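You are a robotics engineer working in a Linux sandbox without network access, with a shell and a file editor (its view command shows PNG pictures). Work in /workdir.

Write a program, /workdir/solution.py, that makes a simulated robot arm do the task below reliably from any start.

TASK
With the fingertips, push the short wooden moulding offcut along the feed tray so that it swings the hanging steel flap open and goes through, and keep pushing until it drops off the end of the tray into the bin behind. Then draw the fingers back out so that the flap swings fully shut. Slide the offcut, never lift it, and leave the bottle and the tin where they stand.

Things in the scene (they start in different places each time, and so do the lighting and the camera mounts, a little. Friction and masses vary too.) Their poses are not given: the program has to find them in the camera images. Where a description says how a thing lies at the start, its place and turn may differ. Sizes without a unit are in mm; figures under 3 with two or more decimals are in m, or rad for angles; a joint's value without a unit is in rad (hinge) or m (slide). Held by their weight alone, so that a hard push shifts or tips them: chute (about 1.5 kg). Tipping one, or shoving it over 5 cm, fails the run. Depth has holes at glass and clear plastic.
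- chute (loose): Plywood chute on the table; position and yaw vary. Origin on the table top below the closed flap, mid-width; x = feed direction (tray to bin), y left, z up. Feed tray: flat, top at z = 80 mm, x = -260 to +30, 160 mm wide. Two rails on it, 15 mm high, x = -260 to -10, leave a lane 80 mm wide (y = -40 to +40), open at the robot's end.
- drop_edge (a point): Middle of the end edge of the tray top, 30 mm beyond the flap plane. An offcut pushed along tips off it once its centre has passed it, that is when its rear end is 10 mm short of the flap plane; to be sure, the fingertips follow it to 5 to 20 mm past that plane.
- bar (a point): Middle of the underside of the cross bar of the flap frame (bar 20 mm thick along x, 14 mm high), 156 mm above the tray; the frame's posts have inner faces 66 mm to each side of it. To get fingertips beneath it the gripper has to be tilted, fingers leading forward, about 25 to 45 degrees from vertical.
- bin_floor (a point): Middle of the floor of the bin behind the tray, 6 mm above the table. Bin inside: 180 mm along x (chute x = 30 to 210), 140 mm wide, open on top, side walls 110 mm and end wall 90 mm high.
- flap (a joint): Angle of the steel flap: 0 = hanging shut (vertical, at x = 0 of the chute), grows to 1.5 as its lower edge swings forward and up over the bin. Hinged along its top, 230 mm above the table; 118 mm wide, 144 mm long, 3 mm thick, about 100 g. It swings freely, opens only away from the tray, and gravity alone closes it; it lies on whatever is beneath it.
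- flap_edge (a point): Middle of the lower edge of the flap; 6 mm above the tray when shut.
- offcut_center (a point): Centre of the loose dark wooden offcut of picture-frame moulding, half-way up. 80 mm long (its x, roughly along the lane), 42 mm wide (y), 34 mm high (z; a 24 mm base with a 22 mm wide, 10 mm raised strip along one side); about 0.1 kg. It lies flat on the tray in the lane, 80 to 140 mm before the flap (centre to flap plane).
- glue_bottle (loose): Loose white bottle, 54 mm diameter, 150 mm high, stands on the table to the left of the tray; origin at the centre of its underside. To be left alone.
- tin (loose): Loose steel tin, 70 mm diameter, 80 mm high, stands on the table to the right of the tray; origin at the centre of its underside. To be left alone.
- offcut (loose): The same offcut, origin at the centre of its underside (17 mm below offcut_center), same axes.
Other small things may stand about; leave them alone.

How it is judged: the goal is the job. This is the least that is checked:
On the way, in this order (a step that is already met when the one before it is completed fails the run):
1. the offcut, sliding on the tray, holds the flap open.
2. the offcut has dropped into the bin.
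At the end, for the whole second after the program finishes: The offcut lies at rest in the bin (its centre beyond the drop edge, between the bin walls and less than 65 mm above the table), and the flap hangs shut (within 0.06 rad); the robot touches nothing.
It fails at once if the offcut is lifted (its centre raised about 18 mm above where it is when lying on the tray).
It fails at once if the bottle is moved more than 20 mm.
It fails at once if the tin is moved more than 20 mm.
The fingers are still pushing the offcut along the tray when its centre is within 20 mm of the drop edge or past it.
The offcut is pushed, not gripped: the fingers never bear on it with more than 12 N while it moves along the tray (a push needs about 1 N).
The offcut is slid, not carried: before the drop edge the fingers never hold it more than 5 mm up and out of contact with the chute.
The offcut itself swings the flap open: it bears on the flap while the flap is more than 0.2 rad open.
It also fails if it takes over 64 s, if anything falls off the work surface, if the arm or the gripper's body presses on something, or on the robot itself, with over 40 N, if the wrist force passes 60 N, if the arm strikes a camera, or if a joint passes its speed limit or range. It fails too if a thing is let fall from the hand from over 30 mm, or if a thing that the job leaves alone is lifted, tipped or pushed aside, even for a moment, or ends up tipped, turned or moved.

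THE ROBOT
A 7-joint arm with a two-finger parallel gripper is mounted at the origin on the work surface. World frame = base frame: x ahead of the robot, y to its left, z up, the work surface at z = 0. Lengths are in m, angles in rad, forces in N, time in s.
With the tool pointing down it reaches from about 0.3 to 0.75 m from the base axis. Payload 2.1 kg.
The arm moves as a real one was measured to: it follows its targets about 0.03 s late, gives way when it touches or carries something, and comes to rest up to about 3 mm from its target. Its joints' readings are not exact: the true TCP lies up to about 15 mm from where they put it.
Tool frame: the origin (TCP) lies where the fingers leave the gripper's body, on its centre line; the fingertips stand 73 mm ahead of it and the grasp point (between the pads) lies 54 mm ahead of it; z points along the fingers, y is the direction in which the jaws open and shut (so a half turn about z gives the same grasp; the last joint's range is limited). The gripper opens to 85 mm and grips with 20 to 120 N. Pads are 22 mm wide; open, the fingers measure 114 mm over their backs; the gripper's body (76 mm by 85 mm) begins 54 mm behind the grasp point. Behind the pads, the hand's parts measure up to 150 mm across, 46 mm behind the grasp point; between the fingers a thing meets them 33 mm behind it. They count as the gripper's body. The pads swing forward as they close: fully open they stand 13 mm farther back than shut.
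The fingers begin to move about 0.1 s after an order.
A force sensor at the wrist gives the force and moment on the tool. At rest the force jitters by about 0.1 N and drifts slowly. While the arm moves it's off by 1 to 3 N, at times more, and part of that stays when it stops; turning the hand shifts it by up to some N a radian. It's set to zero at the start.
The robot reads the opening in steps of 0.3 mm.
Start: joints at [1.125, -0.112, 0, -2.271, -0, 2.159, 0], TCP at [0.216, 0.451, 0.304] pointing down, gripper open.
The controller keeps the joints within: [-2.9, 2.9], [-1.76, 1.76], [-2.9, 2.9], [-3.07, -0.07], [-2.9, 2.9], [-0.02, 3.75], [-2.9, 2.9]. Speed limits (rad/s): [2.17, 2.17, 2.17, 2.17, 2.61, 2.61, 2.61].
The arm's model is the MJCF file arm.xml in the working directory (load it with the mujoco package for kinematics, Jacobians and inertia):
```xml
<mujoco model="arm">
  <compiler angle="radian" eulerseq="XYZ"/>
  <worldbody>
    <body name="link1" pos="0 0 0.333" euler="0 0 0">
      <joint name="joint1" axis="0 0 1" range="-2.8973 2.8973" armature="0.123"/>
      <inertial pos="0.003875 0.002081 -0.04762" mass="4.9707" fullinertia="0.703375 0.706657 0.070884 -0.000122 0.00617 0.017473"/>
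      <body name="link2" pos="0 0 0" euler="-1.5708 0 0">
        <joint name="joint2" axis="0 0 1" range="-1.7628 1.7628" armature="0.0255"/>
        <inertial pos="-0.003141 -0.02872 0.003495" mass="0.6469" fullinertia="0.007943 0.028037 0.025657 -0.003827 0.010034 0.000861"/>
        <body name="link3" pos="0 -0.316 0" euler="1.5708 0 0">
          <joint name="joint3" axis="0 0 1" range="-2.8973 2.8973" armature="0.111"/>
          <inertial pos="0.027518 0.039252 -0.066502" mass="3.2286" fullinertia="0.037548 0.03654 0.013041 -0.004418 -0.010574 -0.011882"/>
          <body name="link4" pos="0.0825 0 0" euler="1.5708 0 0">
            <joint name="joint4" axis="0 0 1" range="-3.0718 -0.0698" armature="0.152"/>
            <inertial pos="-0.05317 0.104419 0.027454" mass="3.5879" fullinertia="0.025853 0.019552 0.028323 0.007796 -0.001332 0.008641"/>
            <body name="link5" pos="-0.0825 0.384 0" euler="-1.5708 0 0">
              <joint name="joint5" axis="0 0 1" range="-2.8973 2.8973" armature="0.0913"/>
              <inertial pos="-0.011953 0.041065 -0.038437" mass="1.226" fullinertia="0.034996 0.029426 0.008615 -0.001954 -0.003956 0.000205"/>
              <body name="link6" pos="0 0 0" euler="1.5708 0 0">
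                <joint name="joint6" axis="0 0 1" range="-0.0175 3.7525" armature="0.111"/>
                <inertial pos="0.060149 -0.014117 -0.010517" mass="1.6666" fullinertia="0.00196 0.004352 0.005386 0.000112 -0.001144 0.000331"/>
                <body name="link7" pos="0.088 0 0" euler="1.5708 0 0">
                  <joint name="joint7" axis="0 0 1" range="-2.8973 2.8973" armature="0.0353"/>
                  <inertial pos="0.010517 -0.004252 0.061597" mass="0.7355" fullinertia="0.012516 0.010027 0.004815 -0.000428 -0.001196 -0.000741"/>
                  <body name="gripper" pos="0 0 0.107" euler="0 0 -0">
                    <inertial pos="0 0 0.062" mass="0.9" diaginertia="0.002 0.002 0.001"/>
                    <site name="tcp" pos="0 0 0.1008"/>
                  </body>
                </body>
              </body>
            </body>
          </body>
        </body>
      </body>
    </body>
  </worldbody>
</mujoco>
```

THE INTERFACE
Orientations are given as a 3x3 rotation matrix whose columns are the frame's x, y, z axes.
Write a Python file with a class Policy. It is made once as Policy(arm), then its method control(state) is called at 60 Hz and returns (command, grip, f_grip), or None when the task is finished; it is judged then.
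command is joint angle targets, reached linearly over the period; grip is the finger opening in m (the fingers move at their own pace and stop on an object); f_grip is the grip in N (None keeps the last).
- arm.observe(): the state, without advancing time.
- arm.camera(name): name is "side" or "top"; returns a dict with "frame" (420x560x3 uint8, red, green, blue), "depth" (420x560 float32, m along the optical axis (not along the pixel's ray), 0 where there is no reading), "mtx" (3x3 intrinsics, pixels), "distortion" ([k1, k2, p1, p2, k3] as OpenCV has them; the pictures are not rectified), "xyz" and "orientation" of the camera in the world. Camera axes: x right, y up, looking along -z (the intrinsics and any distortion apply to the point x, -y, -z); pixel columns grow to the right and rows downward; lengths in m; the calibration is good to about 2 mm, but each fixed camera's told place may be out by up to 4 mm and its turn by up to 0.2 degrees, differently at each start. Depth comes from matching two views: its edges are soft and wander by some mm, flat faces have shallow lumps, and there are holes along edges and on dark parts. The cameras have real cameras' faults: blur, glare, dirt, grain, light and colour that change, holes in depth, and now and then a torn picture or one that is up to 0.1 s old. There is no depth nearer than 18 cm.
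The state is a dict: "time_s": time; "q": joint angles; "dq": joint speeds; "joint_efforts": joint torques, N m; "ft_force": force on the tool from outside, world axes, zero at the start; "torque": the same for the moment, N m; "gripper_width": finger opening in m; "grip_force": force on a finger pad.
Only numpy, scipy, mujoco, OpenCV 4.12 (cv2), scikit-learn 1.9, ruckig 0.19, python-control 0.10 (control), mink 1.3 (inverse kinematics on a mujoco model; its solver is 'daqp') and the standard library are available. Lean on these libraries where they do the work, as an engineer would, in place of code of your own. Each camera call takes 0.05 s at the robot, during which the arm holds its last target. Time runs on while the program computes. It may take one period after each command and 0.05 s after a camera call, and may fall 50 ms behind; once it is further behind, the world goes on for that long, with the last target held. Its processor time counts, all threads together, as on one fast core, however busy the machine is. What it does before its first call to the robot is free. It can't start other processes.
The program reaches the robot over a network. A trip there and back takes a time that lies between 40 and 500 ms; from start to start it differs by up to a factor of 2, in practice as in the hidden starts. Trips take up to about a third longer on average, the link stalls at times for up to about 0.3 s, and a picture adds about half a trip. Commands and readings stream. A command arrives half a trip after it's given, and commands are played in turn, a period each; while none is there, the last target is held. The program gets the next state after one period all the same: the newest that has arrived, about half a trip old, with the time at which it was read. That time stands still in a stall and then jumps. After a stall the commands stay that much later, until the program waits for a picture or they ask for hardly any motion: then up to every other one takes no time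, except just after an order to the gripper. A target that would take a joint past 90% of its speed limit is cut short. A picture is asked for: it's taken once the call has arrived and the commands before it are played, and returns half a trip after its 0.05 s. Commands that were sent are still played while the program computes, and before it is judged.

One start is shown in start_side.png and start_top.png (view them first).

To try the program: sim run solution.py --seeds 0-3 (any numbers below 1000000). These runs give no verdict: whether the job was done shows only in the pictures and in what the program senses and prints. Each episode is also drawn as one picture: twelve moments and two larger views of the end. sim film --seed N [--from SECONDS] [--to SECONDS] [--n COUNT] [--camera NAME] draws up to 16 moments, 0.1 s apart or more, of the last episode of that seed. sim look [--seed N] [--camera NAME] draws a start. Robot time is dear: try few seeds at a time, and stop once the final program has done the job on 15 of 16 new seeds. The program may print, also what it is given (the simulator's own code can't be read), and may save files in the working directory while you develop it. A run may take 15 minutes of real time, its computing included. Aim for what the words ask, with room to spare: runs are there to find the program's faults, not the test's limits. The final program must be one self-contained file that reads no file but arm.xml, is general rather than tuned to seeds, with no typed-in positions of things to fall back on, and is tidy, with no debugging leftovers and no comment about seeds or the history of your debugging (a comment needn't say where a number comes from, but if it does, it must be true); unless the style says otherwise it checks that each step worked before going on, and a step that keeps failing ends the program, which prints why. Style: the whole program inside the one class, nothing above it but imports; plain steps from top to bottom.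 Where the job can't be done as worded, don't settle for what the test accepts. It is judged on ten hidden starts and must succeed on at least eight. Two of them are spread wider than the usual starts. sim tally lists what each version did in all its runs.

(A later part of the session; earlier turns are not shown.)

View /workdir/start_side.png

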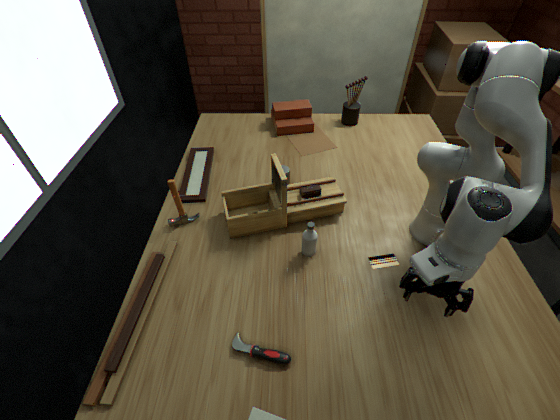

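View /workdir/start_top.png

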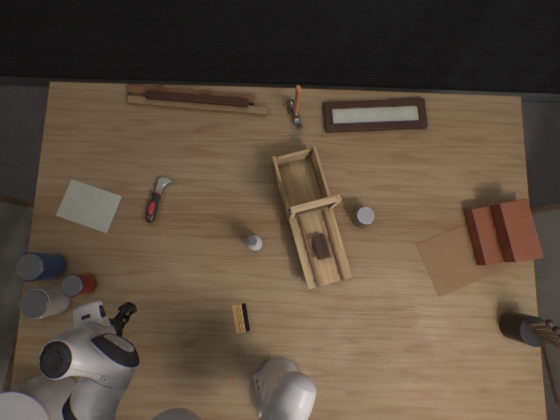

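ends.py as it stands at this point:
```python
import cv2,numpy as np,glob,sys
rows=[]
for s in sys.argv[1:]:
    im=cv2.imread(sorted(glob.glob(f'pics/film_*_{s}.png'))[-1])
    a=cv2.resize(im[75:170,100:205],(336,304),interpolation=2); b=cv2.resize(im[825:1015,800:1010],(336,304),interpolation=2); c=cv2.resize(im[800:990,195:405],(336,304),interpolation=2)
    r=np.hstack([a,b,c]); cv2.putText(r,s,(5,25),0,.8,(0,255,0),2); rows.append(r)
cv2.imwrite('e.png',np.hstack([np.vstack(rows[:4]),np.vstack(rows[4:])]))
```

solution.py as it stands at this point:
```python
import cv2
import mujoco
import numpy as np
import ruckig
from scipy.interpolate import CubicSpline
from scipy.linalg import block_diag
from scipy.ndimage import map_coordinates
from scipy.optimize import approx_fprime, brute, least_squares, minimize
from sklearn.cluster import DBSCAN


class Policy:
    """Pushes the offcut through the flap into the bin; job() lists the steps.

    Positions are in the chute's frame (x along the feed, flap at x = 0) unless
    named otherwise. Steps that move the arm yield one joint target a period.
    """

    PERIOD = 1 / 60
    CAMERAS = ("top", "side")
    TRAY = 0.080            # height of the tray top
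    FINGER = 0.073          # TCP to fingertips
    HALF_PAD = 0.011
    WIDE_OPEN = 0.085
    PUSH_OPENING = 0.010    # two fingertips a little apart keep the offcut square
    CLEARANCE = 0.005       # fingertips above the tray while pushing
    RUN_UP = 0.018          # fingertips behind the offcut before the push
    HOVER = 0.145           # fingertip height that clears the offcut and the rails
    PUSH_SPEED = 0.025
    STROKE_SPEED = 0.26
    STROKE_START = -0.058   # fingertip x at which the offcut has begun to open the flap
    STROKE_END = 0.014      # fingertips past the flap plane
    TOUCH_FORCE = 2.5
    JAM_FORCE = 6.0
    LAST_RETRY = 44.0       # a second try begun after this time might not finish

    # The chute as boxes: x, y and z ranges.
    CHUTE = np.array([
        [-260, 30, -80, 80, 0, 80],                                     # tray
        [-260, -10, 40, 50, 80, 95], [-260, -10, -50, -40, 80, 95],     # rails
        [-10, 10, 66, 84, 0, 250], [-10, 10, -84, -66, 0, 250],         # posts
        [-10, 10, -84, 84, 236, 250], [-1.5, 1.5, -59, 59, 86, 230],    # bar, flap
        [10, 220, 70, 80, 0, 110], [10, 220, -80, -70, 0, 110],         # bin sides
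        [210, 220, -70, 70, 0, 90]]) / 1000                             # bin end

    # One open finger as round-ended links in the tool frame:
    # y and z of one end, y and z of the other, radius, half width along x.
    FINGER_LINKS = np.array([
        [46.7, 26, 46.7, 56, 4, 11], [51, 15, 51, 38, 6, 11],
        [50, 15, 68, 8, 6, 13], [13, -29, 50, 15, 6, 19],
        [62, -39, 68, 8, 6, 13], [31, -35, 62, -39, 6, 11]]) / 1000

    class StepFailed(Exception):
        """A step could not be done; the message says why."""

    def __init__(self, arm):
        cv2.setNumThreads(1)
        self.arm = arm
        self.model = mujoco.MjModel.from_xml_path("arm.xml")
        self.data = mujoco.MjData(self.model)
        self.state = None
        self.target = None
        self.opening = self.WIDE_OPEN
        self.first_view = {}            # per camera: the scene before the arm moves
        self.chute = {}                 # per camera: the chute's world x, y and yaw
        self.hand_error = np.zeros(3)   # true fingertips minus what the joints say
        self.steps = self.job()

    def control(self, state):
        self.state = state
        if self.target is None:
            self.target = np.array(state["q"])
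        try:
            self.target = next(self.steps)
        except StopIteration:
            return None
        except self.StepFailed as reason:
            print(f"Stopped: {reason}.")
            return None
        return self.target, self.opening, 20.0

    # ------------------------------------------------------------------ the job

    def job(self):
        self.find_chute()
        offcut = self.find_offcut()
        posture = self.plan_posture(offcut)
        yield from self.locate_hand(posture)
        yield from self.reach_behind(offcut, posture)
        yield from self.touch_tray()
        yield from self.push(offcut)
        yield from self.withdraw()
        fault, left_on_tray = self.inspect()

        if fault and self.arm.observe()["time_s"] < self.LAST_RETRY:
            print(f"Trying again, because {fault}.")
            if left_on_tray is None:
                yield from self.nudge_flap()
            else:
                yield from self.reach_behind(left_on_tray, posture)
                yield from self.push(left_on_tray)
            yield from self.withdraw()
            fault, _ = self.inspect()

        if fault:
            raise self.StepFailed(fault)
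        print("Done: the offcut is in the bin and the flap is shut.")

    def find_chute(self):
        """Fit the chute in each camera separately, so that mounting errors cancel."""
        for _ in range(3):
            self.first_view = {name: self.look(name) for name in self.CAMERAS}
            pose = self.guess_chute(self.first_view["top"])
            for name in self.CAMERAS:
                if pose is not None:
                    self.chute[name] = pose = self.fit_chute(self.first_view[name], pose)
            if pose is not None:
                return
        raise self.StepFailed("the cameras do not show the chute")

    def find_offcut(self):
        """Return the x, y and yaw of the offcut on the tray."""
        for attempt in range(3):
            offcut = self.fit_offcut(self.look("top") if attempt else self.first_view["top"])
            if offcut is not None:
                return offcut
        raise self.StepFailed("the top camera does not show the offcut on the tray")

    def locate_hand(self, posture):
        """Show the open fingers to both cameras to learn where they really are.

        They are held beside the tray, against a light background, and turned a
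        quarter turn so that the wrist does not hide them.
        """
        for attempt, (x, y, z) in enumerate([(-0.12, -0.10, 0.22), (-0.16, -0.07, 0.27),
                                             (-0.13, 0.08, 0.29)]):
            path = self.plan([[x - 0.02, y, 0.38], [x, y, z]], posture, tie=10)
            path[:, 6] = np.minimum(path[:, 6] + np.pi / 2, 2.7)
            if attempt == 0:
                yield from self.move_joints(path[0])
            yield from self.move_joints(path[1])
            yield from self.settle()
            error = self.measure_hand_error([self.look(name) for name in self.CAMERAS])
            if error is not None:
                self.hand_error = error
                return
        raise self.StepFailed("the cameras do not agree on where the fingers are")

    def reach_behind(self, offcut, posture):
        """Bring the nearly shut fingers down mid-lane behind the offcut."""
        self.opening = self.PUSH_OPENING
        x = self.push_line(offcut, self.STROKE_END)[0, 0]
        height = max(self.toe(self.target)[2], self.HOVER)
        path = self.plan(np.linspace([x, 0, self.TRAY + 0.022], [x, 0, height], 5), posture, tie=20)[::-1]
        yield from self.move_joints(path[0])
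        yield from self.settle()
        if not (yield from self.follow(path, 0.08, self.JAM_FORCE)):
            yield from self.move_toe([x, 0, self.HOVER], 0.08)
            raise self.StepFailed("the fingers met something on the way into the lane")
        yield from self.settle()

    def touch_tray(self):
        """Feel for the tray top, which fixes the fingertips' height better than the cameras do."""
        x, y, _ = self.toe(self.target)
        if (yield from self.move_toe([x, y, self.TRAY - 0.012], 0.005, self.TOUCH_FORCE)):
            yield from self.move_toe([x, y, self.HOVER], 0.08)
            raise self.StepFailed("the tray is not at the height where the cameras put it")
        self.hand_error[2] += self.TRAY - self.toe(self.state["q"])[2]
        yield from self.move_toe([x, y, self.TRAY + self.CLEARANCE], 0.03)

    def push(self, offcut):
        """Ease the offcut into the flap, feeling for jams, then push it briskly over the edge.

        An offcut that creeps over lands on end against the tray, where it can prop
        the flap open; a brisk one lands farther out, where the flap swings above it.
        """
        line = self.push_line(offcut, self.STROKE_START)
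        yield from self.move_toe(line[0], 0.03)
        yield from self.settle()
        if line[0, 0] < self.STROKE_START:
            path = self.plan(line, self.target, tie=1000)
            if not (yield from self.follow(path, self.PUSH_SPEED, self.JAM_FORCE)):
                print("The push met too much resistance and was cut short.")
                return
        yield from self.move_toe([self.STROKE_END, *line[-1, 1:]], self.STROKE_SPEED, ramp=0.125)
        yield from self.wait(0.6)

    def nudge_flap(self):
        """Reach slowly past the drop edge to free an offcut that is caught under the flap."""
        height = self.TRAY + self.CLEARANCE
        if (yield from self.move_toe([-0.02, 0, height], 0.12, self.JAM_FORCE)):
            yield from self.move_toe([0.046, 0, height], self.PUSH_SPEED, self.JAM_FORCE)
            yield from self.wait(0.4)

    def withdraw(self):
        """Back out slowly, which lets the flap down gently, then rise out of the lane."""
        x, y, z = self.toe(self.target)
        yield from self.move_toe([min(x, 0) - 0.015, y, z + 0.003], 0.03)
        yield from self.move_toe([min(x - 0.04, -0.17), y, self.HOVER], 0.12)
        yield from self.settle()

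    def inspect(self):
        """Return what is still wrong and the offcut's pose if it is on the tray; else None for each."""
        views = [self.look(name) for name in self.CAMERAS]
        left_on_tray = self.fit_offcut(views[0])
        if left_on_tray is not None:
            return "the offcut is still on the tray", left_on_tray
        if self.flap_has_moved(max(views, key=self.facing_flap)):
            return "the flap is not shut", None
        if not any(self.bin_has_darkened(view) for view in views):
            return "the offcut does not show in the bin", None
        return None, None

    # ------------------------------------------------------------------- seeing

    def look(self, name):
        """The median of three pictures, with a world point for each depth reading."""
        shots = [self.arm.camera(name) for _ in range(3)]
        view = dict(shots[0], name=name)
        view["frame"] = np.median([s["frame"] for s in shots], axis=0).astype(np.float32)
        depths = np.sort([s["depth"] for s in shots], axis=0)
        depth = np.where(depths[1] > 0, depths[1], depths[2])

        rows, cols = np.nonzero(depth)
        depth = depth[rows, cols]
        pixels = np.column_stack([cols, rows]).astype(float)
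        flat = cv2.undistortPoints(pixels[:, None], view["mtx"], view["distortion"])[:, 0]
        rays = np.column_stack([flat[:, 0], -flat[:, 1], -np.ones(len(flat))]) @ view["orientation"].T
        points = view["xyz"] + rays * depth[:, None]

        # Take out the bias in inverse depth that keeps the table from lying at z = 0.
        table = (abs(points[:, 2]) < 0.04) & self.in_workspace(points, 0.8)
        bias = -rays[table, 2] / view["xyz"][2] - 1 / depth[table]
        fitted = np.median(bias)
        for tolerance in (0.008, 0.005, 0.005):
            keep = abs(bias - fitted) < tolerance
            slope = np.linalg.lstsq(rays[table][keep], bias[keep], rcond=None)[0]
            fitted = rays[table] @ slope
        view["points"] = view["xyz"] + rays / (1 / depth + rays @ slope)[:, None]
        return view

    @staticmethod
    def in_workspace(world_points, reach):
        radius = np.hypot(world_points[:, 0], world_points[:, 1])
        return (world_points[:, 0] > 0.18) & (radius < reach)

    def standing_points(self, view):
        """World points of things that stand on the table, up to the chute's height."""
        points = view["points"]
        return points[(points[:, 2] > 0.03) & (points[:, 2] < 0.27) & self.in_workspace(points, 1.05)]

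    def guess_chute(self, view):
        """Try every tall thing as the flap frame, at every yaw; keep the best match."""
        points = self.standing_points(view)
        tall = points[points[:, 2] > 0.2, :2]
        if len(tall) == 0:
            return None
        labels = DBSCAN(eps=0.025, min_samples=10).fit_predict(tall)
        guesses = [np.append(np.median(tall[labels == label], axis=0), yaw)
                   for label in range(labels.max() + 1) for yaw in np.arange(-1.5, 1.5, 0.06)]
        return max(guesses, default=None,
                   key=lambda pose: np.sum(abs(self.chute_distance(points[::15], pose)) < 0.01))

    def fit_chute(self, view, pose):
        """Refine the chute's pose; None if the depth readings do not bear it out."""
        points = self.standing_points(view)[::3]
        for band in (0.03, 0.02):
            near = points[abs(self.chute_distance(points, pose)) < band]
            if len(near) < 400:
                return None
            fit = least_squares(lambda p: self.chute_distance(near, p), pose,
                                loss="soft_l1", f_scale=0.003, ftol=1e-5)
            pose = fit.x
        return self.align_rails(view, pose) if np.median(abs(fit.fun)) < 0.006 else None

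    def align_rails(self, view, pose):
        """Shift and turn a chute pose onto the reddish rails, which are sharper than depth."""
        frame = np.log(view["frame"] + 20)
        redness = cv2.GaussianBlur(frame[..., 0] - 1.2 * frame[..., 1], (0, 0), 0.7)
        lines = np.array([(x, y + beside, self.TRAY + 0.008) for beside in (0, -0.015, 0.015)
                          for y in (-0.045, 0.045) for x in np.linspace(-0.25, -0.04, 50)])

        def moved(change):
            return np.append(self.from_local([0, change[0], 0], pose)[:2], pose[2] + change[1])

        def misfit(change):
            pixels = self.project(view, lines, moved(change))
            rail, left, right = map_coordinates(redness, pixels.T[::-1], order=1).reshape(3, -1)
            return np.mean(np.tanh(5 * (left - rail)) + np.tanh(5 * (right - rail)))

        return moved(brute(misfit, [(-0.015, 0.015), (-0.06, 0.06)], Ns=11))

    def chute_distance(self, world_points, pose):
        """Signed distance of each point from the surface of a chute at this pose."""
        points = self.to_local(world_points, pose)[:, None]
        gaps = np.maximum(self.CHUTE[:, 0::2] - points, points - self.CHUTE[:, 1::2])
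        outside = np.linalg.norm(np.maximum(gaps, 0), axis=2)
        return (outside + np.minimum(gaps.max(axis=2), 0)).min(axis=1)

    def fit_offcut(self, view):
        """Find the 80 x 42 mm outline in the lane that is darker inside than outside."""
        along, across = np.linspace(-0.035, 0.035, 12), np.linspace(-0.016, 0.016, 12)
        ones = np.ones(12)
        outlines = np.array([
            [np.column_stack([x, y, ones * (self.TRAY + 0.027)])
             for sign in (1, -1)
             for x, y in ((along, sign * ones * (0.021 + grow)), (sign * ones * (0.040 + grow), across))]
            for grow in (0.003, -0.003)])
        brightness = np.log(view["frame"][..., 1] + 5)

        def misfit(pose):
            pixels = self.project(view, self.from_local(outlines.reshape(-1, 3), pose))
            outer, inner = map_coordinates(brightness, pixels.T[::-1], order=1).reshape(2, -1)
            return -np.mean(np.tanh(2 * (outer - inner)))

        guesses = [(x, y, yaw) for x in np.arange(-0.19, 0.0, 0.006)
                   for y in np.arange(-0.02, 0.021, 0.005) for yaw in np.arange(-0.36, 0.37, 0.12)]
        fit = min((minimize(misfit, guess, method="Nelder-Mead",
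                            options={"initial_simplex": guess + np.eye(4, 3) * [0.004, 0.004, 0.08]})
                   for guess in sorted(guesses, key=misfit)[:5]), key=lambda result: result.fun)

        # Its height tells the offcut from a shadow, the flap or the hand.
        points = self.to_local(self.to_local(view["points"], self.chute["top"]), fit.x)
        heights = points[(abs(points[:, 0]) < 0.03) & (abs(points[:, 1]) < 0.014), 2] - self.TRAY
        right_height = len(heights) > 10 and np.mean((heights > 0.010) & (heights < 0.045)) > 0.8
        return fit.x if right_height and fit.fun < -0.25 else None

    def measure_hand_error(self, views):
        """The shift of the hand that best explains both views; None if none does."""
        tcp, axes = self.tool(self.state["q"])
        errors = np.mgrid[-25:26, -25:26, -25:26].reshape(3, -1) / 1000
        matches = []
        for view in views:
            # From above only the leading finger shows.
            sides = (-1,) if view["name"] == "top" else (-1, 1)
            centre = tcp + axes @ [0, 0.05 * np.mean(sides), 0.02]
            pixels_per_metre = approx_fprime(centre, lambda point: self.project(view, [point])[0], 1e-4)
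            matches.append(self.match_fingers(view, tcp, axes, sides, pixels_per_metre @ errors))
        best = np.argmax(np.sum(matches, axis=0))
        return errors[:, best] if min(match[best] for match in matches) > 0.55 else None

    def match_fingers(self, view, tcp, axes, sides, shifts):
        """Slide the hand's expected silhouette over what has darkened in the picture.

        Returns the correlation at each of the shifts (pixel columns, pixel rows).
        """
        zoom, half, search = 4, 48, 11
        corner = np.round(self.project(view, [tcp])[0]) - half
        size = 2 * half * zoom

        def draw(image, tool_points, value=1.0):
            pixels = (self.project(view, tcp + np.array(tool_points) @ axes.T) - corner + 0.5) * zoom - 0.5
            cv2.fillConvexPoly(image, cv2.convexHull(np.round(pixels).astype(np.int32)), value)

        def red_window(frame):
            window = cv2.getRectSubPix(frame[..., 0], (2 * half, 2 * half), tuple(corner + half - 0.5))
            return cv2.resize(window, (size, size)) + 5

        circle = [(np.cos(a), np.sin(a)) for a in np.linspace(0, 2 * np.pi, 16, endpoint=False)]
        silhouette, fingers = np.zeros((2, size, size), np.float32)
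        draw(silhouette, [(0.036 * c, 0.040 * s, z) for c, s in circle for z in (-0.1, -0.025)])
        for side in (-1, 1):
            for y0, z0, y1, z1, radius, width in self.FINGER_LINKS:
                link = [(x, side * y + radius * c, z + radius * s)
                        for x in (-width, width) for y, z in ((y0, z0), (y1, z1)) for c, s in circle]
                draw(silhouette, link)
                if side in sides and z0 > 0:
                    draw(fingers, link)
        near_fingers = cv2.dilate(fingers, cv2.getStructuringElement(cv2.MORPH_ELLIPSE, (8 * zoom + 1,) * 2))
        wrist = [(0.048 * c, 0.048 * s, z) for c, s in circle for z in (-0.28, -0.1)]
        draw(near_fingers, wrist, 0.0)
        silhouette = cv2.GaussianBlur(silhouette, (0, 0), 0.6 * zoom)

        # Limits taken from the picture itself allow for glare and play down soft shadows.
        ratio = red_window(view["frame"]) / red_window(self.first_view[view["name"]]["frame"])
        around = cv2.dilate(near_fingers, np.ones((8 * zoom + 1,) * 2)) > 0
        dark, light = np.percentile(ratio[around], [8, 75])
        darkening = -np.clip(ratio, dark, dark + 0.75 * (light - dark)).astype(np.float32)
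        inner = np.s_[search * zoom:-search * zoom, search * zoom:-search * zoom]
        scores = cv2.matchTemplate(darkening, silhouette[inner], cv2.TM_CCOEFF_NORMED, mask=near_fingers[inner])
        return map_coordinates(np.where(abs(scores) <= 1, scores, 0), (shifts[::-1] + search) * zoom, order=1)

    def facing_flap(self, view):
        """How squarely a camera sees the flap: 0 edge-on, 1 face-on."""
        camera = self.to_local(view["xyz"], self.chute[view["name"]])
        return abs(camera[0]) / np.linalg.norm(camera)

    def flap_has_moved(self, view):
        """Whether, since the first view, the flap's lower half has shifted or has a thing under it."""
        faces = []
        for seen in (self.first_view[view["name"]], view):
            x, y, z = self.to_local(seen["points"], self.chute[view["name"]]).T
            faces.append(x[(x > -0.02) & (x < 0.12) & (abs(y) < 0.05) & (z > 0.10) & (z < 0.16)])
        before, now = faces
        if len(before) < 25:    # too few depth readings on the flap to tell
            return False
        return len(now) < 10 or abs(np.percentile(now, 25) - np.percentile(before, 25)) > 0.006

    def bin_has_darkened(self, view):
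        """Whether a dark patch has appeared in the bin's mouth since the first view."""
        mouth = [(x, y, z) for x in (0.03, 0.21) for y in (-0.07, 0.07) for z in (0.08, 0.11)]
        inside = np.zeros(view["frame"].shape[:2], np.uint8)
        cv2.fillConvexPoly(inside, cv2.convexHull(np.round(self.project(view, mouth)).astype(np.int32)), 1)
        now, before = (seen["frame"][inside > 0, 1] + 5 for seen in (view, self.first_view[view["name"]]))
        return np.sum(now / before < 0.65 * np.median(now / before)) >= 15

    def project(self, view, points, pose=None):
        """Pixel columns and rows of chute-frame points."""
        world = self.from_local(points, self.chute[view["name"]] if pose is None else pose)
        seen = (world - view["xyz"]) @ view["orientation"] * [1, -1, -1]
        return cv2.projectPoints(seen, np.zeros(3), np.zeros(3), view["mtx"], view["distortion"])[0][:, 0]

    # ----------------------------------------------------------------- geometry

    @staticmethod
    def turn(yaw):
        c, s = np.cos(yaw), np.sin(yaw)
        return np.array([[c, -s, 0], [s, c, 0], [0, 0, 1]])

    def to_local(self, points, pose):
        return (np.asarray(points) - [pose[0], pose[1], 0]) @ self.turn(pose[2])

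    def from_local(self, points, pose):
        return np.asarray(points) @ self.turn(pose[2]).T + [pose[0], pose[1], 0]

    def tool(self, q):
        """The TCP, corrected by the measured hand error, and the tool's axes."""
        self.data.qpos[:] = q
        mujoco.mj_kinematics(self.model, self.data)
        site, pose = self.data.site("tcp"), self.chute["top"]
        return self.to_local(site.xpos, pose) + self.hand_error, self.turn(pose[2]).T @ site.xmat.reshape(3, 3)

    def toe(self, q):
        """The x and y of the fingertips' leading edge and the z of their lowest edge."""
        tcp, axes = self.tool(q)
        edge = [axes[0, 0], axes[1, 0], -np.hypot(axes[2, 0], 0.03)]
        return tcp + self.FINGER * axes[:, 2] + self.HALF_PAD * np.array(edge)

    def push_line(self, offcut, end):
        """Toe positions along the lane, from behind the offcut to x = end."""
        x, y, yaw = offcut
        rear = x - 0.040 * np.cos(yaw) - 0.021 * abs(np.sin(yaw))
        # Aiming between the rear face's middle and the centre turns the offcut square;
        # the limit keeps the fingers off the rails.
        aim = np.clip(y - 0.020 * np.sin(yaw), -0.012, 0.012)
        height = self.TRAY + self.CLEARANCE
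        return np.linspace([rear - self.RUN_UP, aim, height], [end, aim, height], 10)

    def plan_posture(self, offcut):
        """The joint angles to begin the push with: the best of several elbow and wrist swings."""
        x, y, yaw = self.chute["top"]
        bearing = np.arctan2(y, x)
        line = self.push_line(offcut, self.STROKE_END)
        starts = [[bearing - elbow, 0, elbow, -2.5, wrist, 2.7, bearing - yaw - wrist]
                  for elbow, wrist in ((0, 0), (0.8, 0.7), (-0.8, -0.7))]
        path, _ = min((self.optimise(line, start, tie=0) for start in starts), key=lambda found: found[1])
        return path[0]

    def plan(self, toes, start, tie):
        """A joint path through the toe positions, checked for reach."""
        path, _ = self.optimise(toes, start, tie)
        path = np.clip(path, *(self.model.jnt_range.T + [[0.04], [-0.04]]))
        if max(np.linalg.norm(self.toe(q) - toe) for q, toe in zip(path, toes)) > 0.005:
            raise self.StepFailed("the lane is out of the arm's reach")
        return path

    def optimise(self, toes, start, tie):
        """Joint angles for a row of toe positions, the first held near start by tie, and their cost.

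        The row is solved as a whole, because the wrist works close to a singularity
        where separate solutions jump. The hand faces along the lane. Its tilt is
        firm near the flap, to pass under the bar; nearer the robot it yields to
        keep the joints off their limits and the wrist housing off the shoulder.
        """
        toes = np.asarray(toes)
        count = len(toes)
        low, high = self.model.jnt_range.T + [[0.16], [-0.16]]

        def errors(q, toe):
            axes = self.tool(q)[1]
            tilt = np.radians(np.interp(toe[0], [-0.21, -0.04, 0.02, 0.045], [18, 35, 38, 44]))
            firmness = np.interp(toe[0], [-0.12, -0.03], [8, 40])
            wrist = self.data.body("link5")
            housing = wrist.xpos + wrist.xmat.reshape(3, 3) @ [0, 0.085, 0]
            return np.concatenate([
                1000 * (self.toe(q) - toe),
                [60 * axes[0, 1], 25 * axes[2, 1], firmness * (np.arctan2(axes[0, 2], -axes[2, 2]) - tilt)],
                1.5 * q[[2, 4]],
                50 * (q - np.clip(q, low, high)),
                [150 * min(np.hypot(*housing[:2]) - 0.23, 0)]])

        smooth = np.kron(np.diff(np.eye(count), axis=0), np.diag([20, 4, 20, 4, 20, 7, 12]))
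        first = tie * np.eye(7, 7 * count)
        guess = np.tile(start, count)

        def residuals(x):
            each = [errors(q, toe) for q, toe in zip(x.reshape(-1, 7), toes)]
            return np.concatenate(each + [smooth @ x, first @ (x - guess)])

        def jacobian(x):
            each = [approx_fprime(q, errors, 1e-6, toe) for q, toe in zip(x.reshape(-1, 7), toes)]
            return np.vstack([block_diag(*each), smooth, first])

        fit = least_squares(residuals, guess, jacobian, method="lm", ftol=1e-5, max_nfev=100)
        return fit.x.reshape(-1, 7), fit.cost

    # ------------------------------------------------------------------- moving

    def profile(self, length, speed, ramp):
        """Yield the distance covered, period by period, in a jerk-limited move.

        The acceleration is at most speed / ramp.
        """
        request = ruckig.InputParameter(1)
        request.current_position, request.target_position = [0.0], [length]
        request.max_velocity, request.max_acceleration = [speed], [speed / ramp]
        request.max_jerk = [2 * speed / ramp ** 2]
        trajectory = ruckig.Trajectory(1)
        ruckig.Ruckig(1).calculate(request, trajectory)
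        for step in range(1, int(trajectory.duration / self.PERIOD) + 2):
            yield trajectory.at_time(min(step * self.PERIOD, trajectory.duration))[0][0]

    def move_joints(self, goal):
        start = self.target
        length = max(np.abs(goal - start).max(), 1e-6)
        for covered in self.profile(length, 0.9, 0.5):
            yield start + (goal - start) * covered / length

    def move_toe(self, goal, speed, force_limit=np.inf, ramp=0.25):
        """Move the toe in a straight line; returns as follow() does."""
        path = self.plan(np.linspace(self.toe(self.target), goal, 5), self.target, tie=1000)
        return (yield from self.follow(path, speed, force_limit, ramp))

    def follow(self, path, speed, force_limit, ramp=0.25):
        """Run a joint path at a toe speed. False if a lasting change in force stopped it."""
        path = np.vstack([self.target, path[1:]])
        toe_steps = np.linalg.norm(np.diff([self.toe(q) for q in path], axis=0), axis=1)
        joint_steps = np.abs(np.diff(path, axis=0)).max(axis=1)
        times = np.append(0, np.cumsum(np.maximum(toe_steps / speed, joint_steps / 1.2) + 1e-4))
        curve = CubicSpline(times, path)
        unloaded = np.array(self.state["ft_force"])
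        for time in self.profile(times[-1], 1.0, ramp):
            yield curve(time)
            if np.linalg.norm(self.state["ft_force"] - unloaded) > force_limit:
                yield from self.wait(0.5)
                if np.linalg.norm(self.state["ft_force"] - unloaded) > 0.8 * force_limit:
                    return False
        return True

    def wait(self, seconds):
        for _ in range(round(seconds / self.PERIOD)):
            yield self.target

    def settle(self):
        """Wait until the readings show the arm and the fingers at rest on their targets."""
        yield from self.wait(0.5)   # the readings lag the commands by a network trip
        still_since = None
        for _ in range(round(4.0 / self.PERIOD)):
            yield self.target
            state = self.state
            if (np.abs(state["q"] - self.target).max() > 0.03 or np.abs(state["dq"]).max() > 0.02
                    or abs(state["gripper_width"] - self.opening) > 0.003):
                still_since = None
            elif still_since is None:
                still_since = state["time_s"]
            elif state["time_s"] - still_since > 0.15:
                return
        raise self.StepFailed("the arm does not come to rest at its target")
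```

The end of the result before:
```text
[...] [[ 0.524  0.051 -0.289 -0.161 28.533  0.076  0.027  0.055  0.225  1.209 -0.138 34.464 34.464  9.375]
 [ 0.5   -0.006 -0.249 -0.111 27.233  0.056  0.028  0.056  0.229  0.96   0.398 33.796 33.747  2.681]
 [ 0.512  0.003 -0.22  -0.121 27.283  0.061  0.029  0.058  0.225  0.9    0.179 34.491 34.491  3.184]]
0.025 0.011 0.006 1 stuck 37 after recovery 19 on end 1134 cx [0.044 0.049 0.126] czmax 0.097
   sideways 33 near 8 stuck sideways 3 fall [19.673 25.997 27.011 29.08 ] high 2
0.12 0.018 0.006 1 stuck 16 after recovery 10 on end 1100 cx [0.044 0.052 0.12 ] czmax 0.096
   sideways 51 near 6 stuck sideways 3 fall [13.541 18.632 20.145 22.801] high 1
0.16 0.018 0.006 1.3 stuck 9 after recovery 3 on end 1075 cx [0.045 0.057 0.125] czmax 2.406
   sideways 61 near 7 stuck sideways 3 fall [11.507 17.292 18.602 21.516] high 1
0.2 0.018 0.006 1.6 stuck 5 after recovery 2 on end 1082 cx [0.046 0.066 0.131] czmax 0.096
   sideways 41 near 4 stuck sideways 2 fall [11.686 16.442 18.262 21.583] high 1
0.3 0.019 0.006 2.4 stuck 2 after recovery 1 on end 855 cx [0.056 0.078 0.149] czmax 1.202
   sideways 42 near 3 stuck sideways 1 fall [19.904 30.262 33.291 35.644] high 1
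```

```bash
cd /workdir; sed -i 's/STROKE_SPEED = 0.26/STROKE_SPEED = 0.18     # much faster would throw the offcut instead of tipping it/; s/STROKE_END = 0.014/STROKE_END = 0.015/' solution.py; md5sum solution.py; sim run solution.py --seeds 209,211 | grep -v -E "drawn|printed"; sim tally | tail -1
```

```text
98fd6c1277dfa9e6edc7bc6e7b9fcb52  solution.py
seed 209: ran (35.8 s, 1.16 s of it while the program computed)
  peaks (forces smoothed over 0.04 s; joint_speed as a share of its limit): {'wrist_N': 7.95, 'joint_speed': 0.35}
    Done: the offcut is in the bin and the flap is shut.
seed 211: ran (33.44 s, 1.23 s of it while the program computed)
  peaks (forces smoothed over 0.04 s; joint_speed as a share of its limit): {'wrist_N': 7.28, 'joint_speed': 0.36}
    Done: the offcut is in the bin and the flap is shut.
2 run
version 12, solution.py as it stands: 2 runs, on seeds 209,211; peak wrist force 8 N, highest fall 20 mm, largest shift of a thing to be left alone 0 mm
```

```bash
cd /workdir; sim run solution.py --seeds 300-307 | grep -v -E "drawn|printed"; sim tally | tail -1; python ends.py $(seq 300 307) && cp e.png e1.png
```

View /workdir/e1.png

```text
seed 300: ran (34.37 s, 1.26 s of it while the program computed)
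  peaks (forces smoothed over 0.04 s; joint_speed as a share of its limit): {'wrist_N': 8.42, 'joint_speed': 0.44}
    Done: the offcut is in the bin and the flap is shut.
seed 301: ran (34.49 s, 1.52 s of it while the program computed)
  peaks (forces smoothed over 0.04 s; joint_speed as a share of its limit): {'wrist_N': 9.27, 'joint_speed': 0.57}
    Done: the offcut is in the bin and the flap is shut.
seed 302: ran (33.17 s, 1.06 s of it while the program computed)
  peaks (forces smoothed over 0.04 s; joint_speed as a share of its limit): {'wrist_N': 4.78, 'joint_speed': 0.39}
    Done: the offcut is in the bin and the flap is shut.
seed 303: ran (33.28 s, 1.1 s of it while the program computed)
  peaks (forces smoothed over 0.04 s; joint_speed as a share of its limit): {'wrist_N': 6.55, 'joint_speed': 0.43}
    Done: the offcut is in the bin and the flap is shut.
seed 304: ran (34.15 s, 1.08 s of it while the program computed)
  peaks (forces smoothed over 0.04 s; joint_speed as a share of its limit): {'wrist_N': 6.04, 'joint_speed': 0.36}
    Done: the offcut is in the bin and the flap is shut.
seed 305: ran (35.7 s, 1.59 s of it while the program computed)
  peaks (forces smoothed over 0.04 s; joint_speed as a share of its limit): {'wrist_N': 8.05, 'joint_speed': 0.43}
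    Done: the offcut is in the bin and the flap is shut.
seed 306: ran (32.47 s, 1.27 s of it while the program computed)
  peaks (forces smoothed over 0.04 s; joint_speed as a share of its limit): {'wrist_N': 7.52, 'joint_speed': 0.47}
    Done: the offcut is in the bin and the flap is shut.
seed 307: ran (36.71 s, 0.91 s of it while the program computed)
  peaks (forces smoothed over 0.04 s; joint_speed as a share of its limit): {'wrist_N': 8.65, 'joint_speed': 0.39}
    Done: the offcut is in the bin and the flap is shut.
8 run
version 12, solution.py as it stands: 10 runs, on seeds 209,211,300-307; peak wrist force 9 N, highest fall 21 mm, largest shift of a thing to be left alone 0 mm
```

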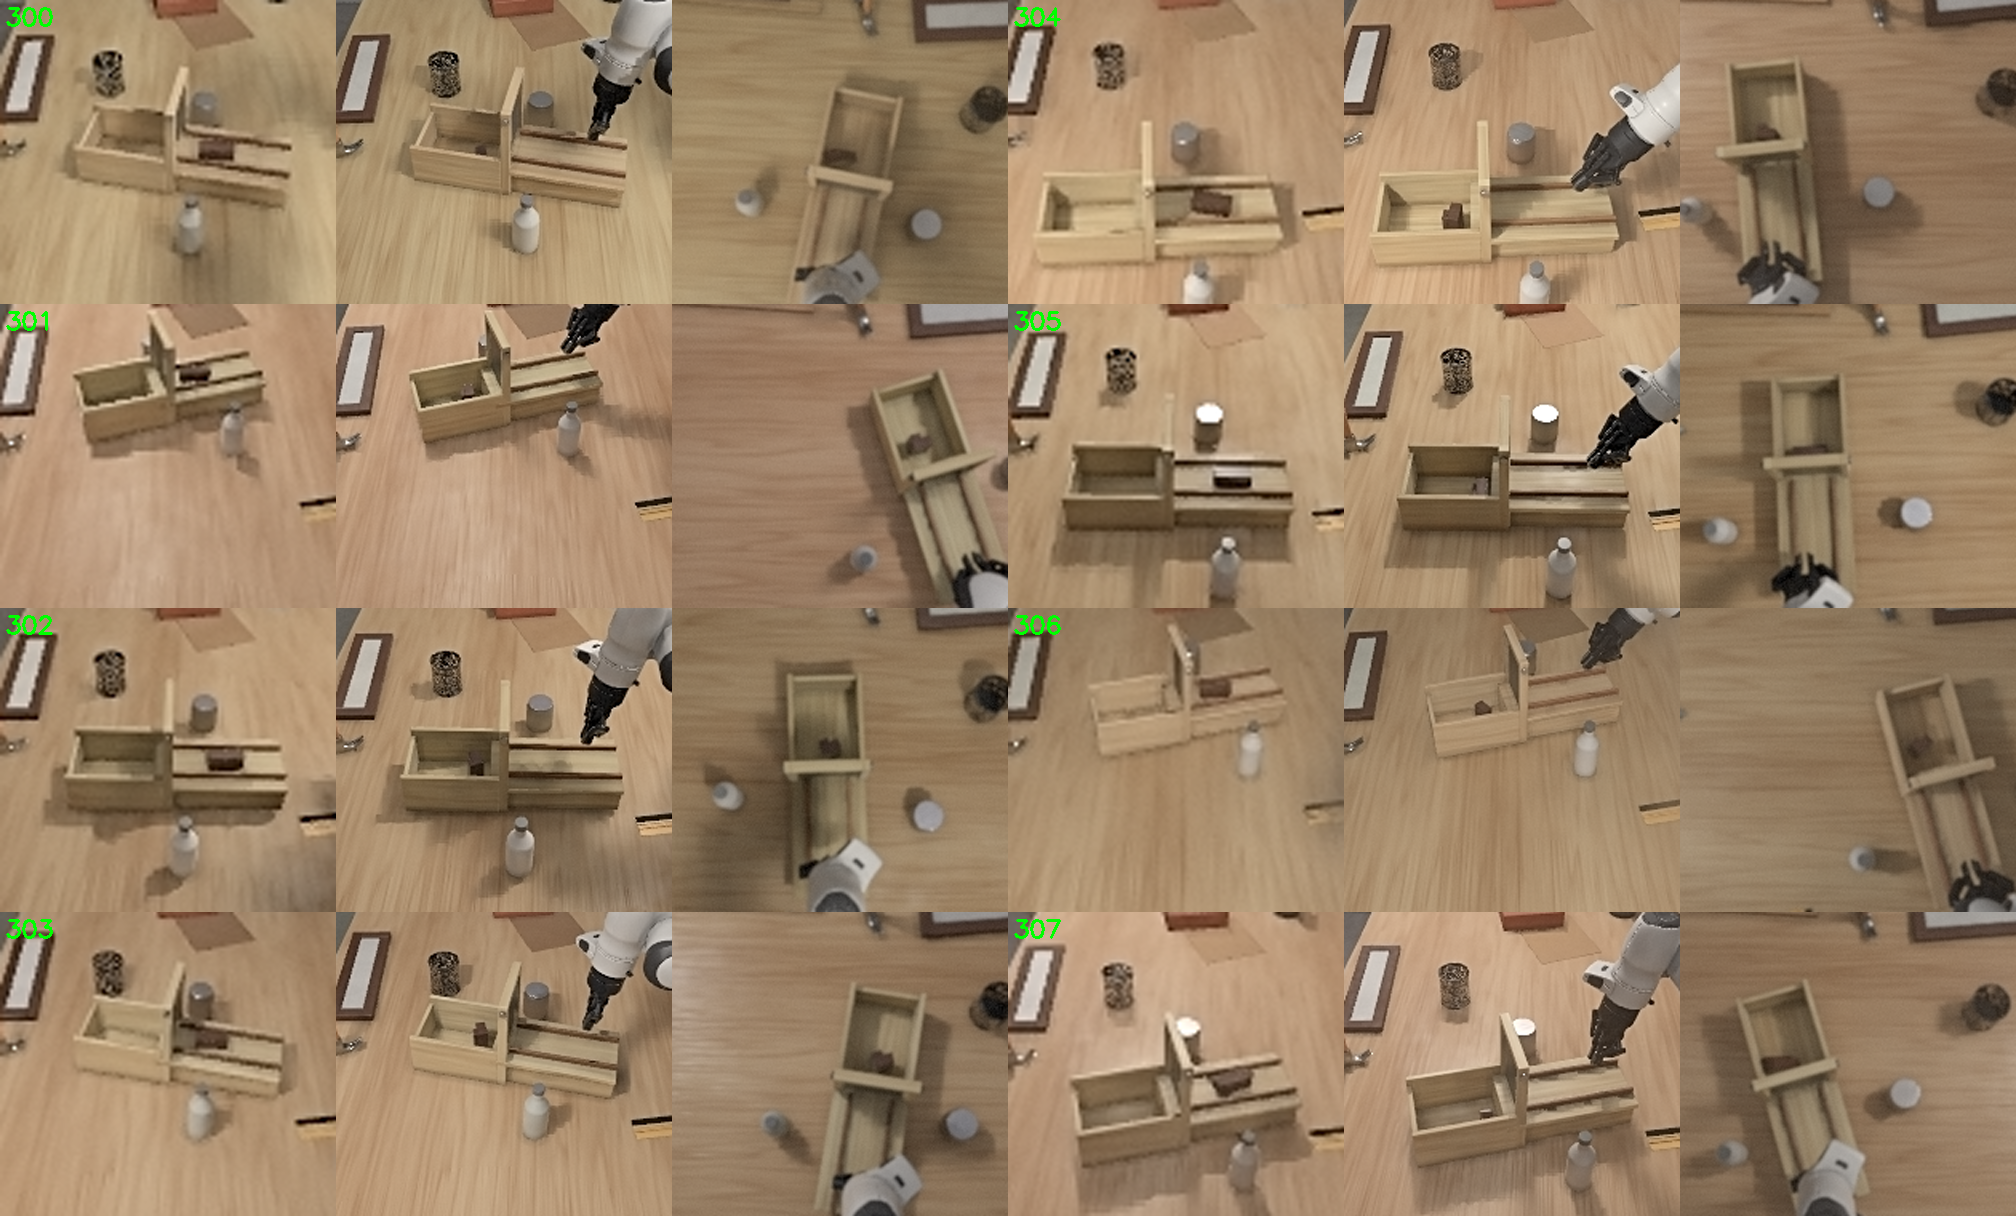

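```bash
cd /workdir; sim run solution.py --seeds 308-315 | grep -v -E "drawn|printed"; sim tally | tail -1; md5sum solution.py; python ends.py $(seq 308 315) && cp e.png e2.png
```

View /workdir/e2.png

```text
seed 308: ran (36.15 s, 1.03 s of it while the program computed)
  peaks (forces smoothed over 0.04 s; joint_speed as a share of its limit): {'wrist_N': 10.22, 'joint_speed': 0.63}
    Done: the offcut is in the bin and the flap is shut.
seed 309: ran (35.53 s, 1.16 s of it while the program computed)
  peaks (forces smoothed over 0.04 s; joint_speed as a share of its limit): {'wrist_N': 7.7, 'joint_speed': 0.44}
    Done: the offcut is in the bin and the flap is shut.
seed 310: ran (34.63 s, 0.97 s of it while the program computed)
  peaks (forces smoothed over 0.04 s; joint_speed as a share of its limit): {'wrist_N': 8.2, 'joint_speed': 0.42}
    Done: the offcut is in the bin and the flap is shut.
seed 311: ran (35.29 s, 0.94 s of it while the program computed)
  peaks (forces smoothed over 0.04 s; joint_speed as a share of its limit): {'wrist_N': 6.13, 'joint_speed': 0.38}
    Done: the offcut is in the bin and the flap is shut.
seed 312: ran (34.23 s, 1.13 s of it while the program computed)
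  peaks (forces smoothed over 0.04 s; joint_speed as a share of its limit): {'wrist_N': 6.49, 'joint_speed': 0.51}
    Done: the offcut is in the bin and the flap is shut.
seed 313: ran (34.53 s, 1.19 s of it while the program computed)
  peaks (forces smoothed over 0.04 s; joint_speed as a share of its limit): {'wrist_N': 8.91, 'joint_speed': 0.46}
    Done: the offcut is in the bin and the flap is shut.
seed 314: ran (33.3 s, 1.31 s of it while the program computed)
  peaks (forces smoothed over 0.04 s; joint_speed as a share of its limit): {'wrist_N': 6.65, 'joint_speed': 0.4}
    Done: the offcut is in the bin and the flap is shut.
seed 315: ran (35.02 s, 1.42 s of it while the program computed)
  peaks (forces smoothed over 0.04 s; joint_speed as a share of its limit): {'wrist_N': 7.07, 'joint_speed': 0.4}
    Done: the offcut is in the bin and the flap is shut.
8 run
version 12, solution.py as it stands: 18 runs, on seeds 209,211,300-315; peak wrist force 10 N, highest fall 21 mm, largest shift of a thing to be left alone 0 mm
98fd6c1277dfa9e6edc7bc6e7b9fcb52  solution.py
```

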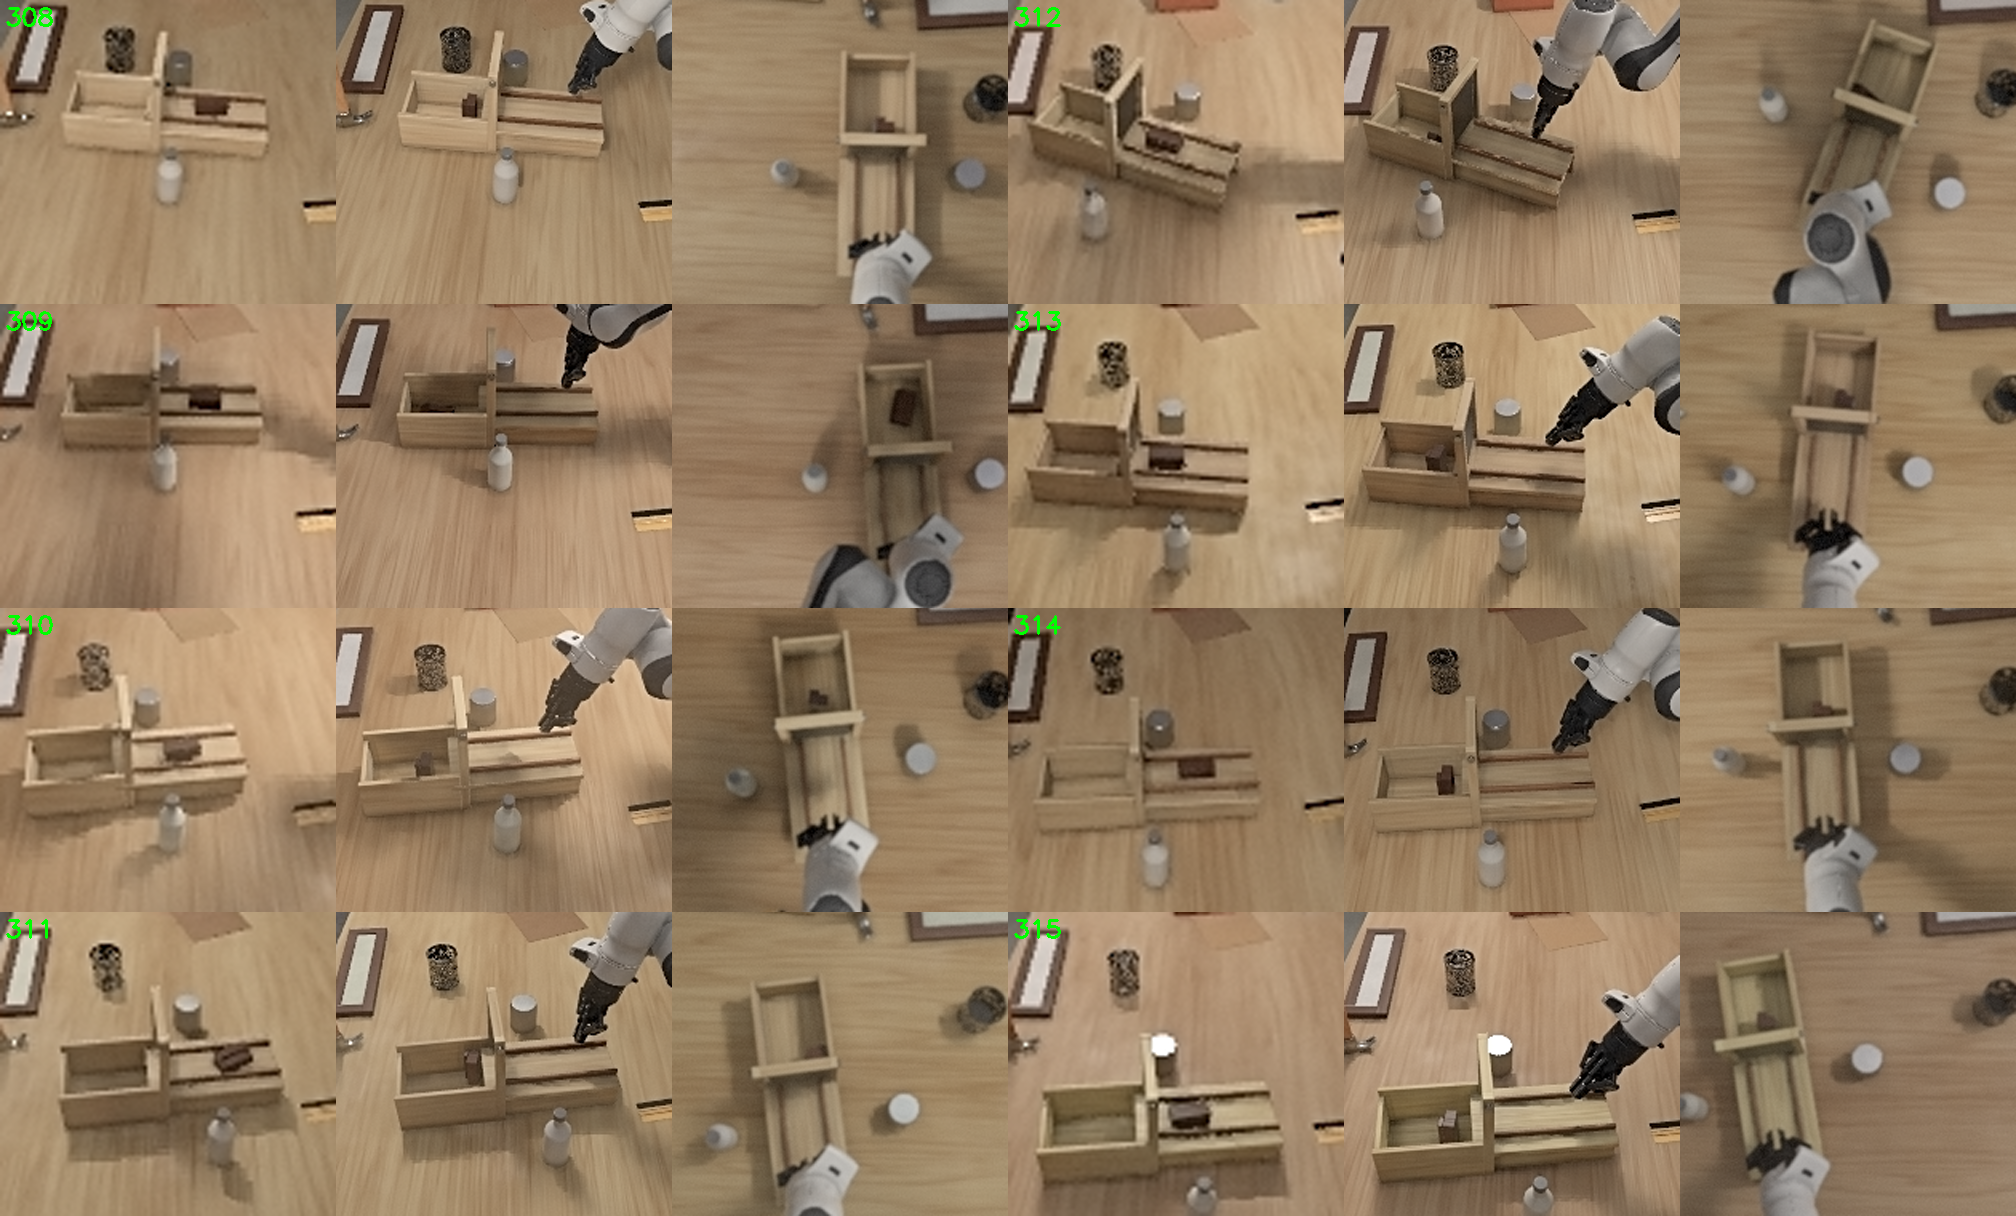

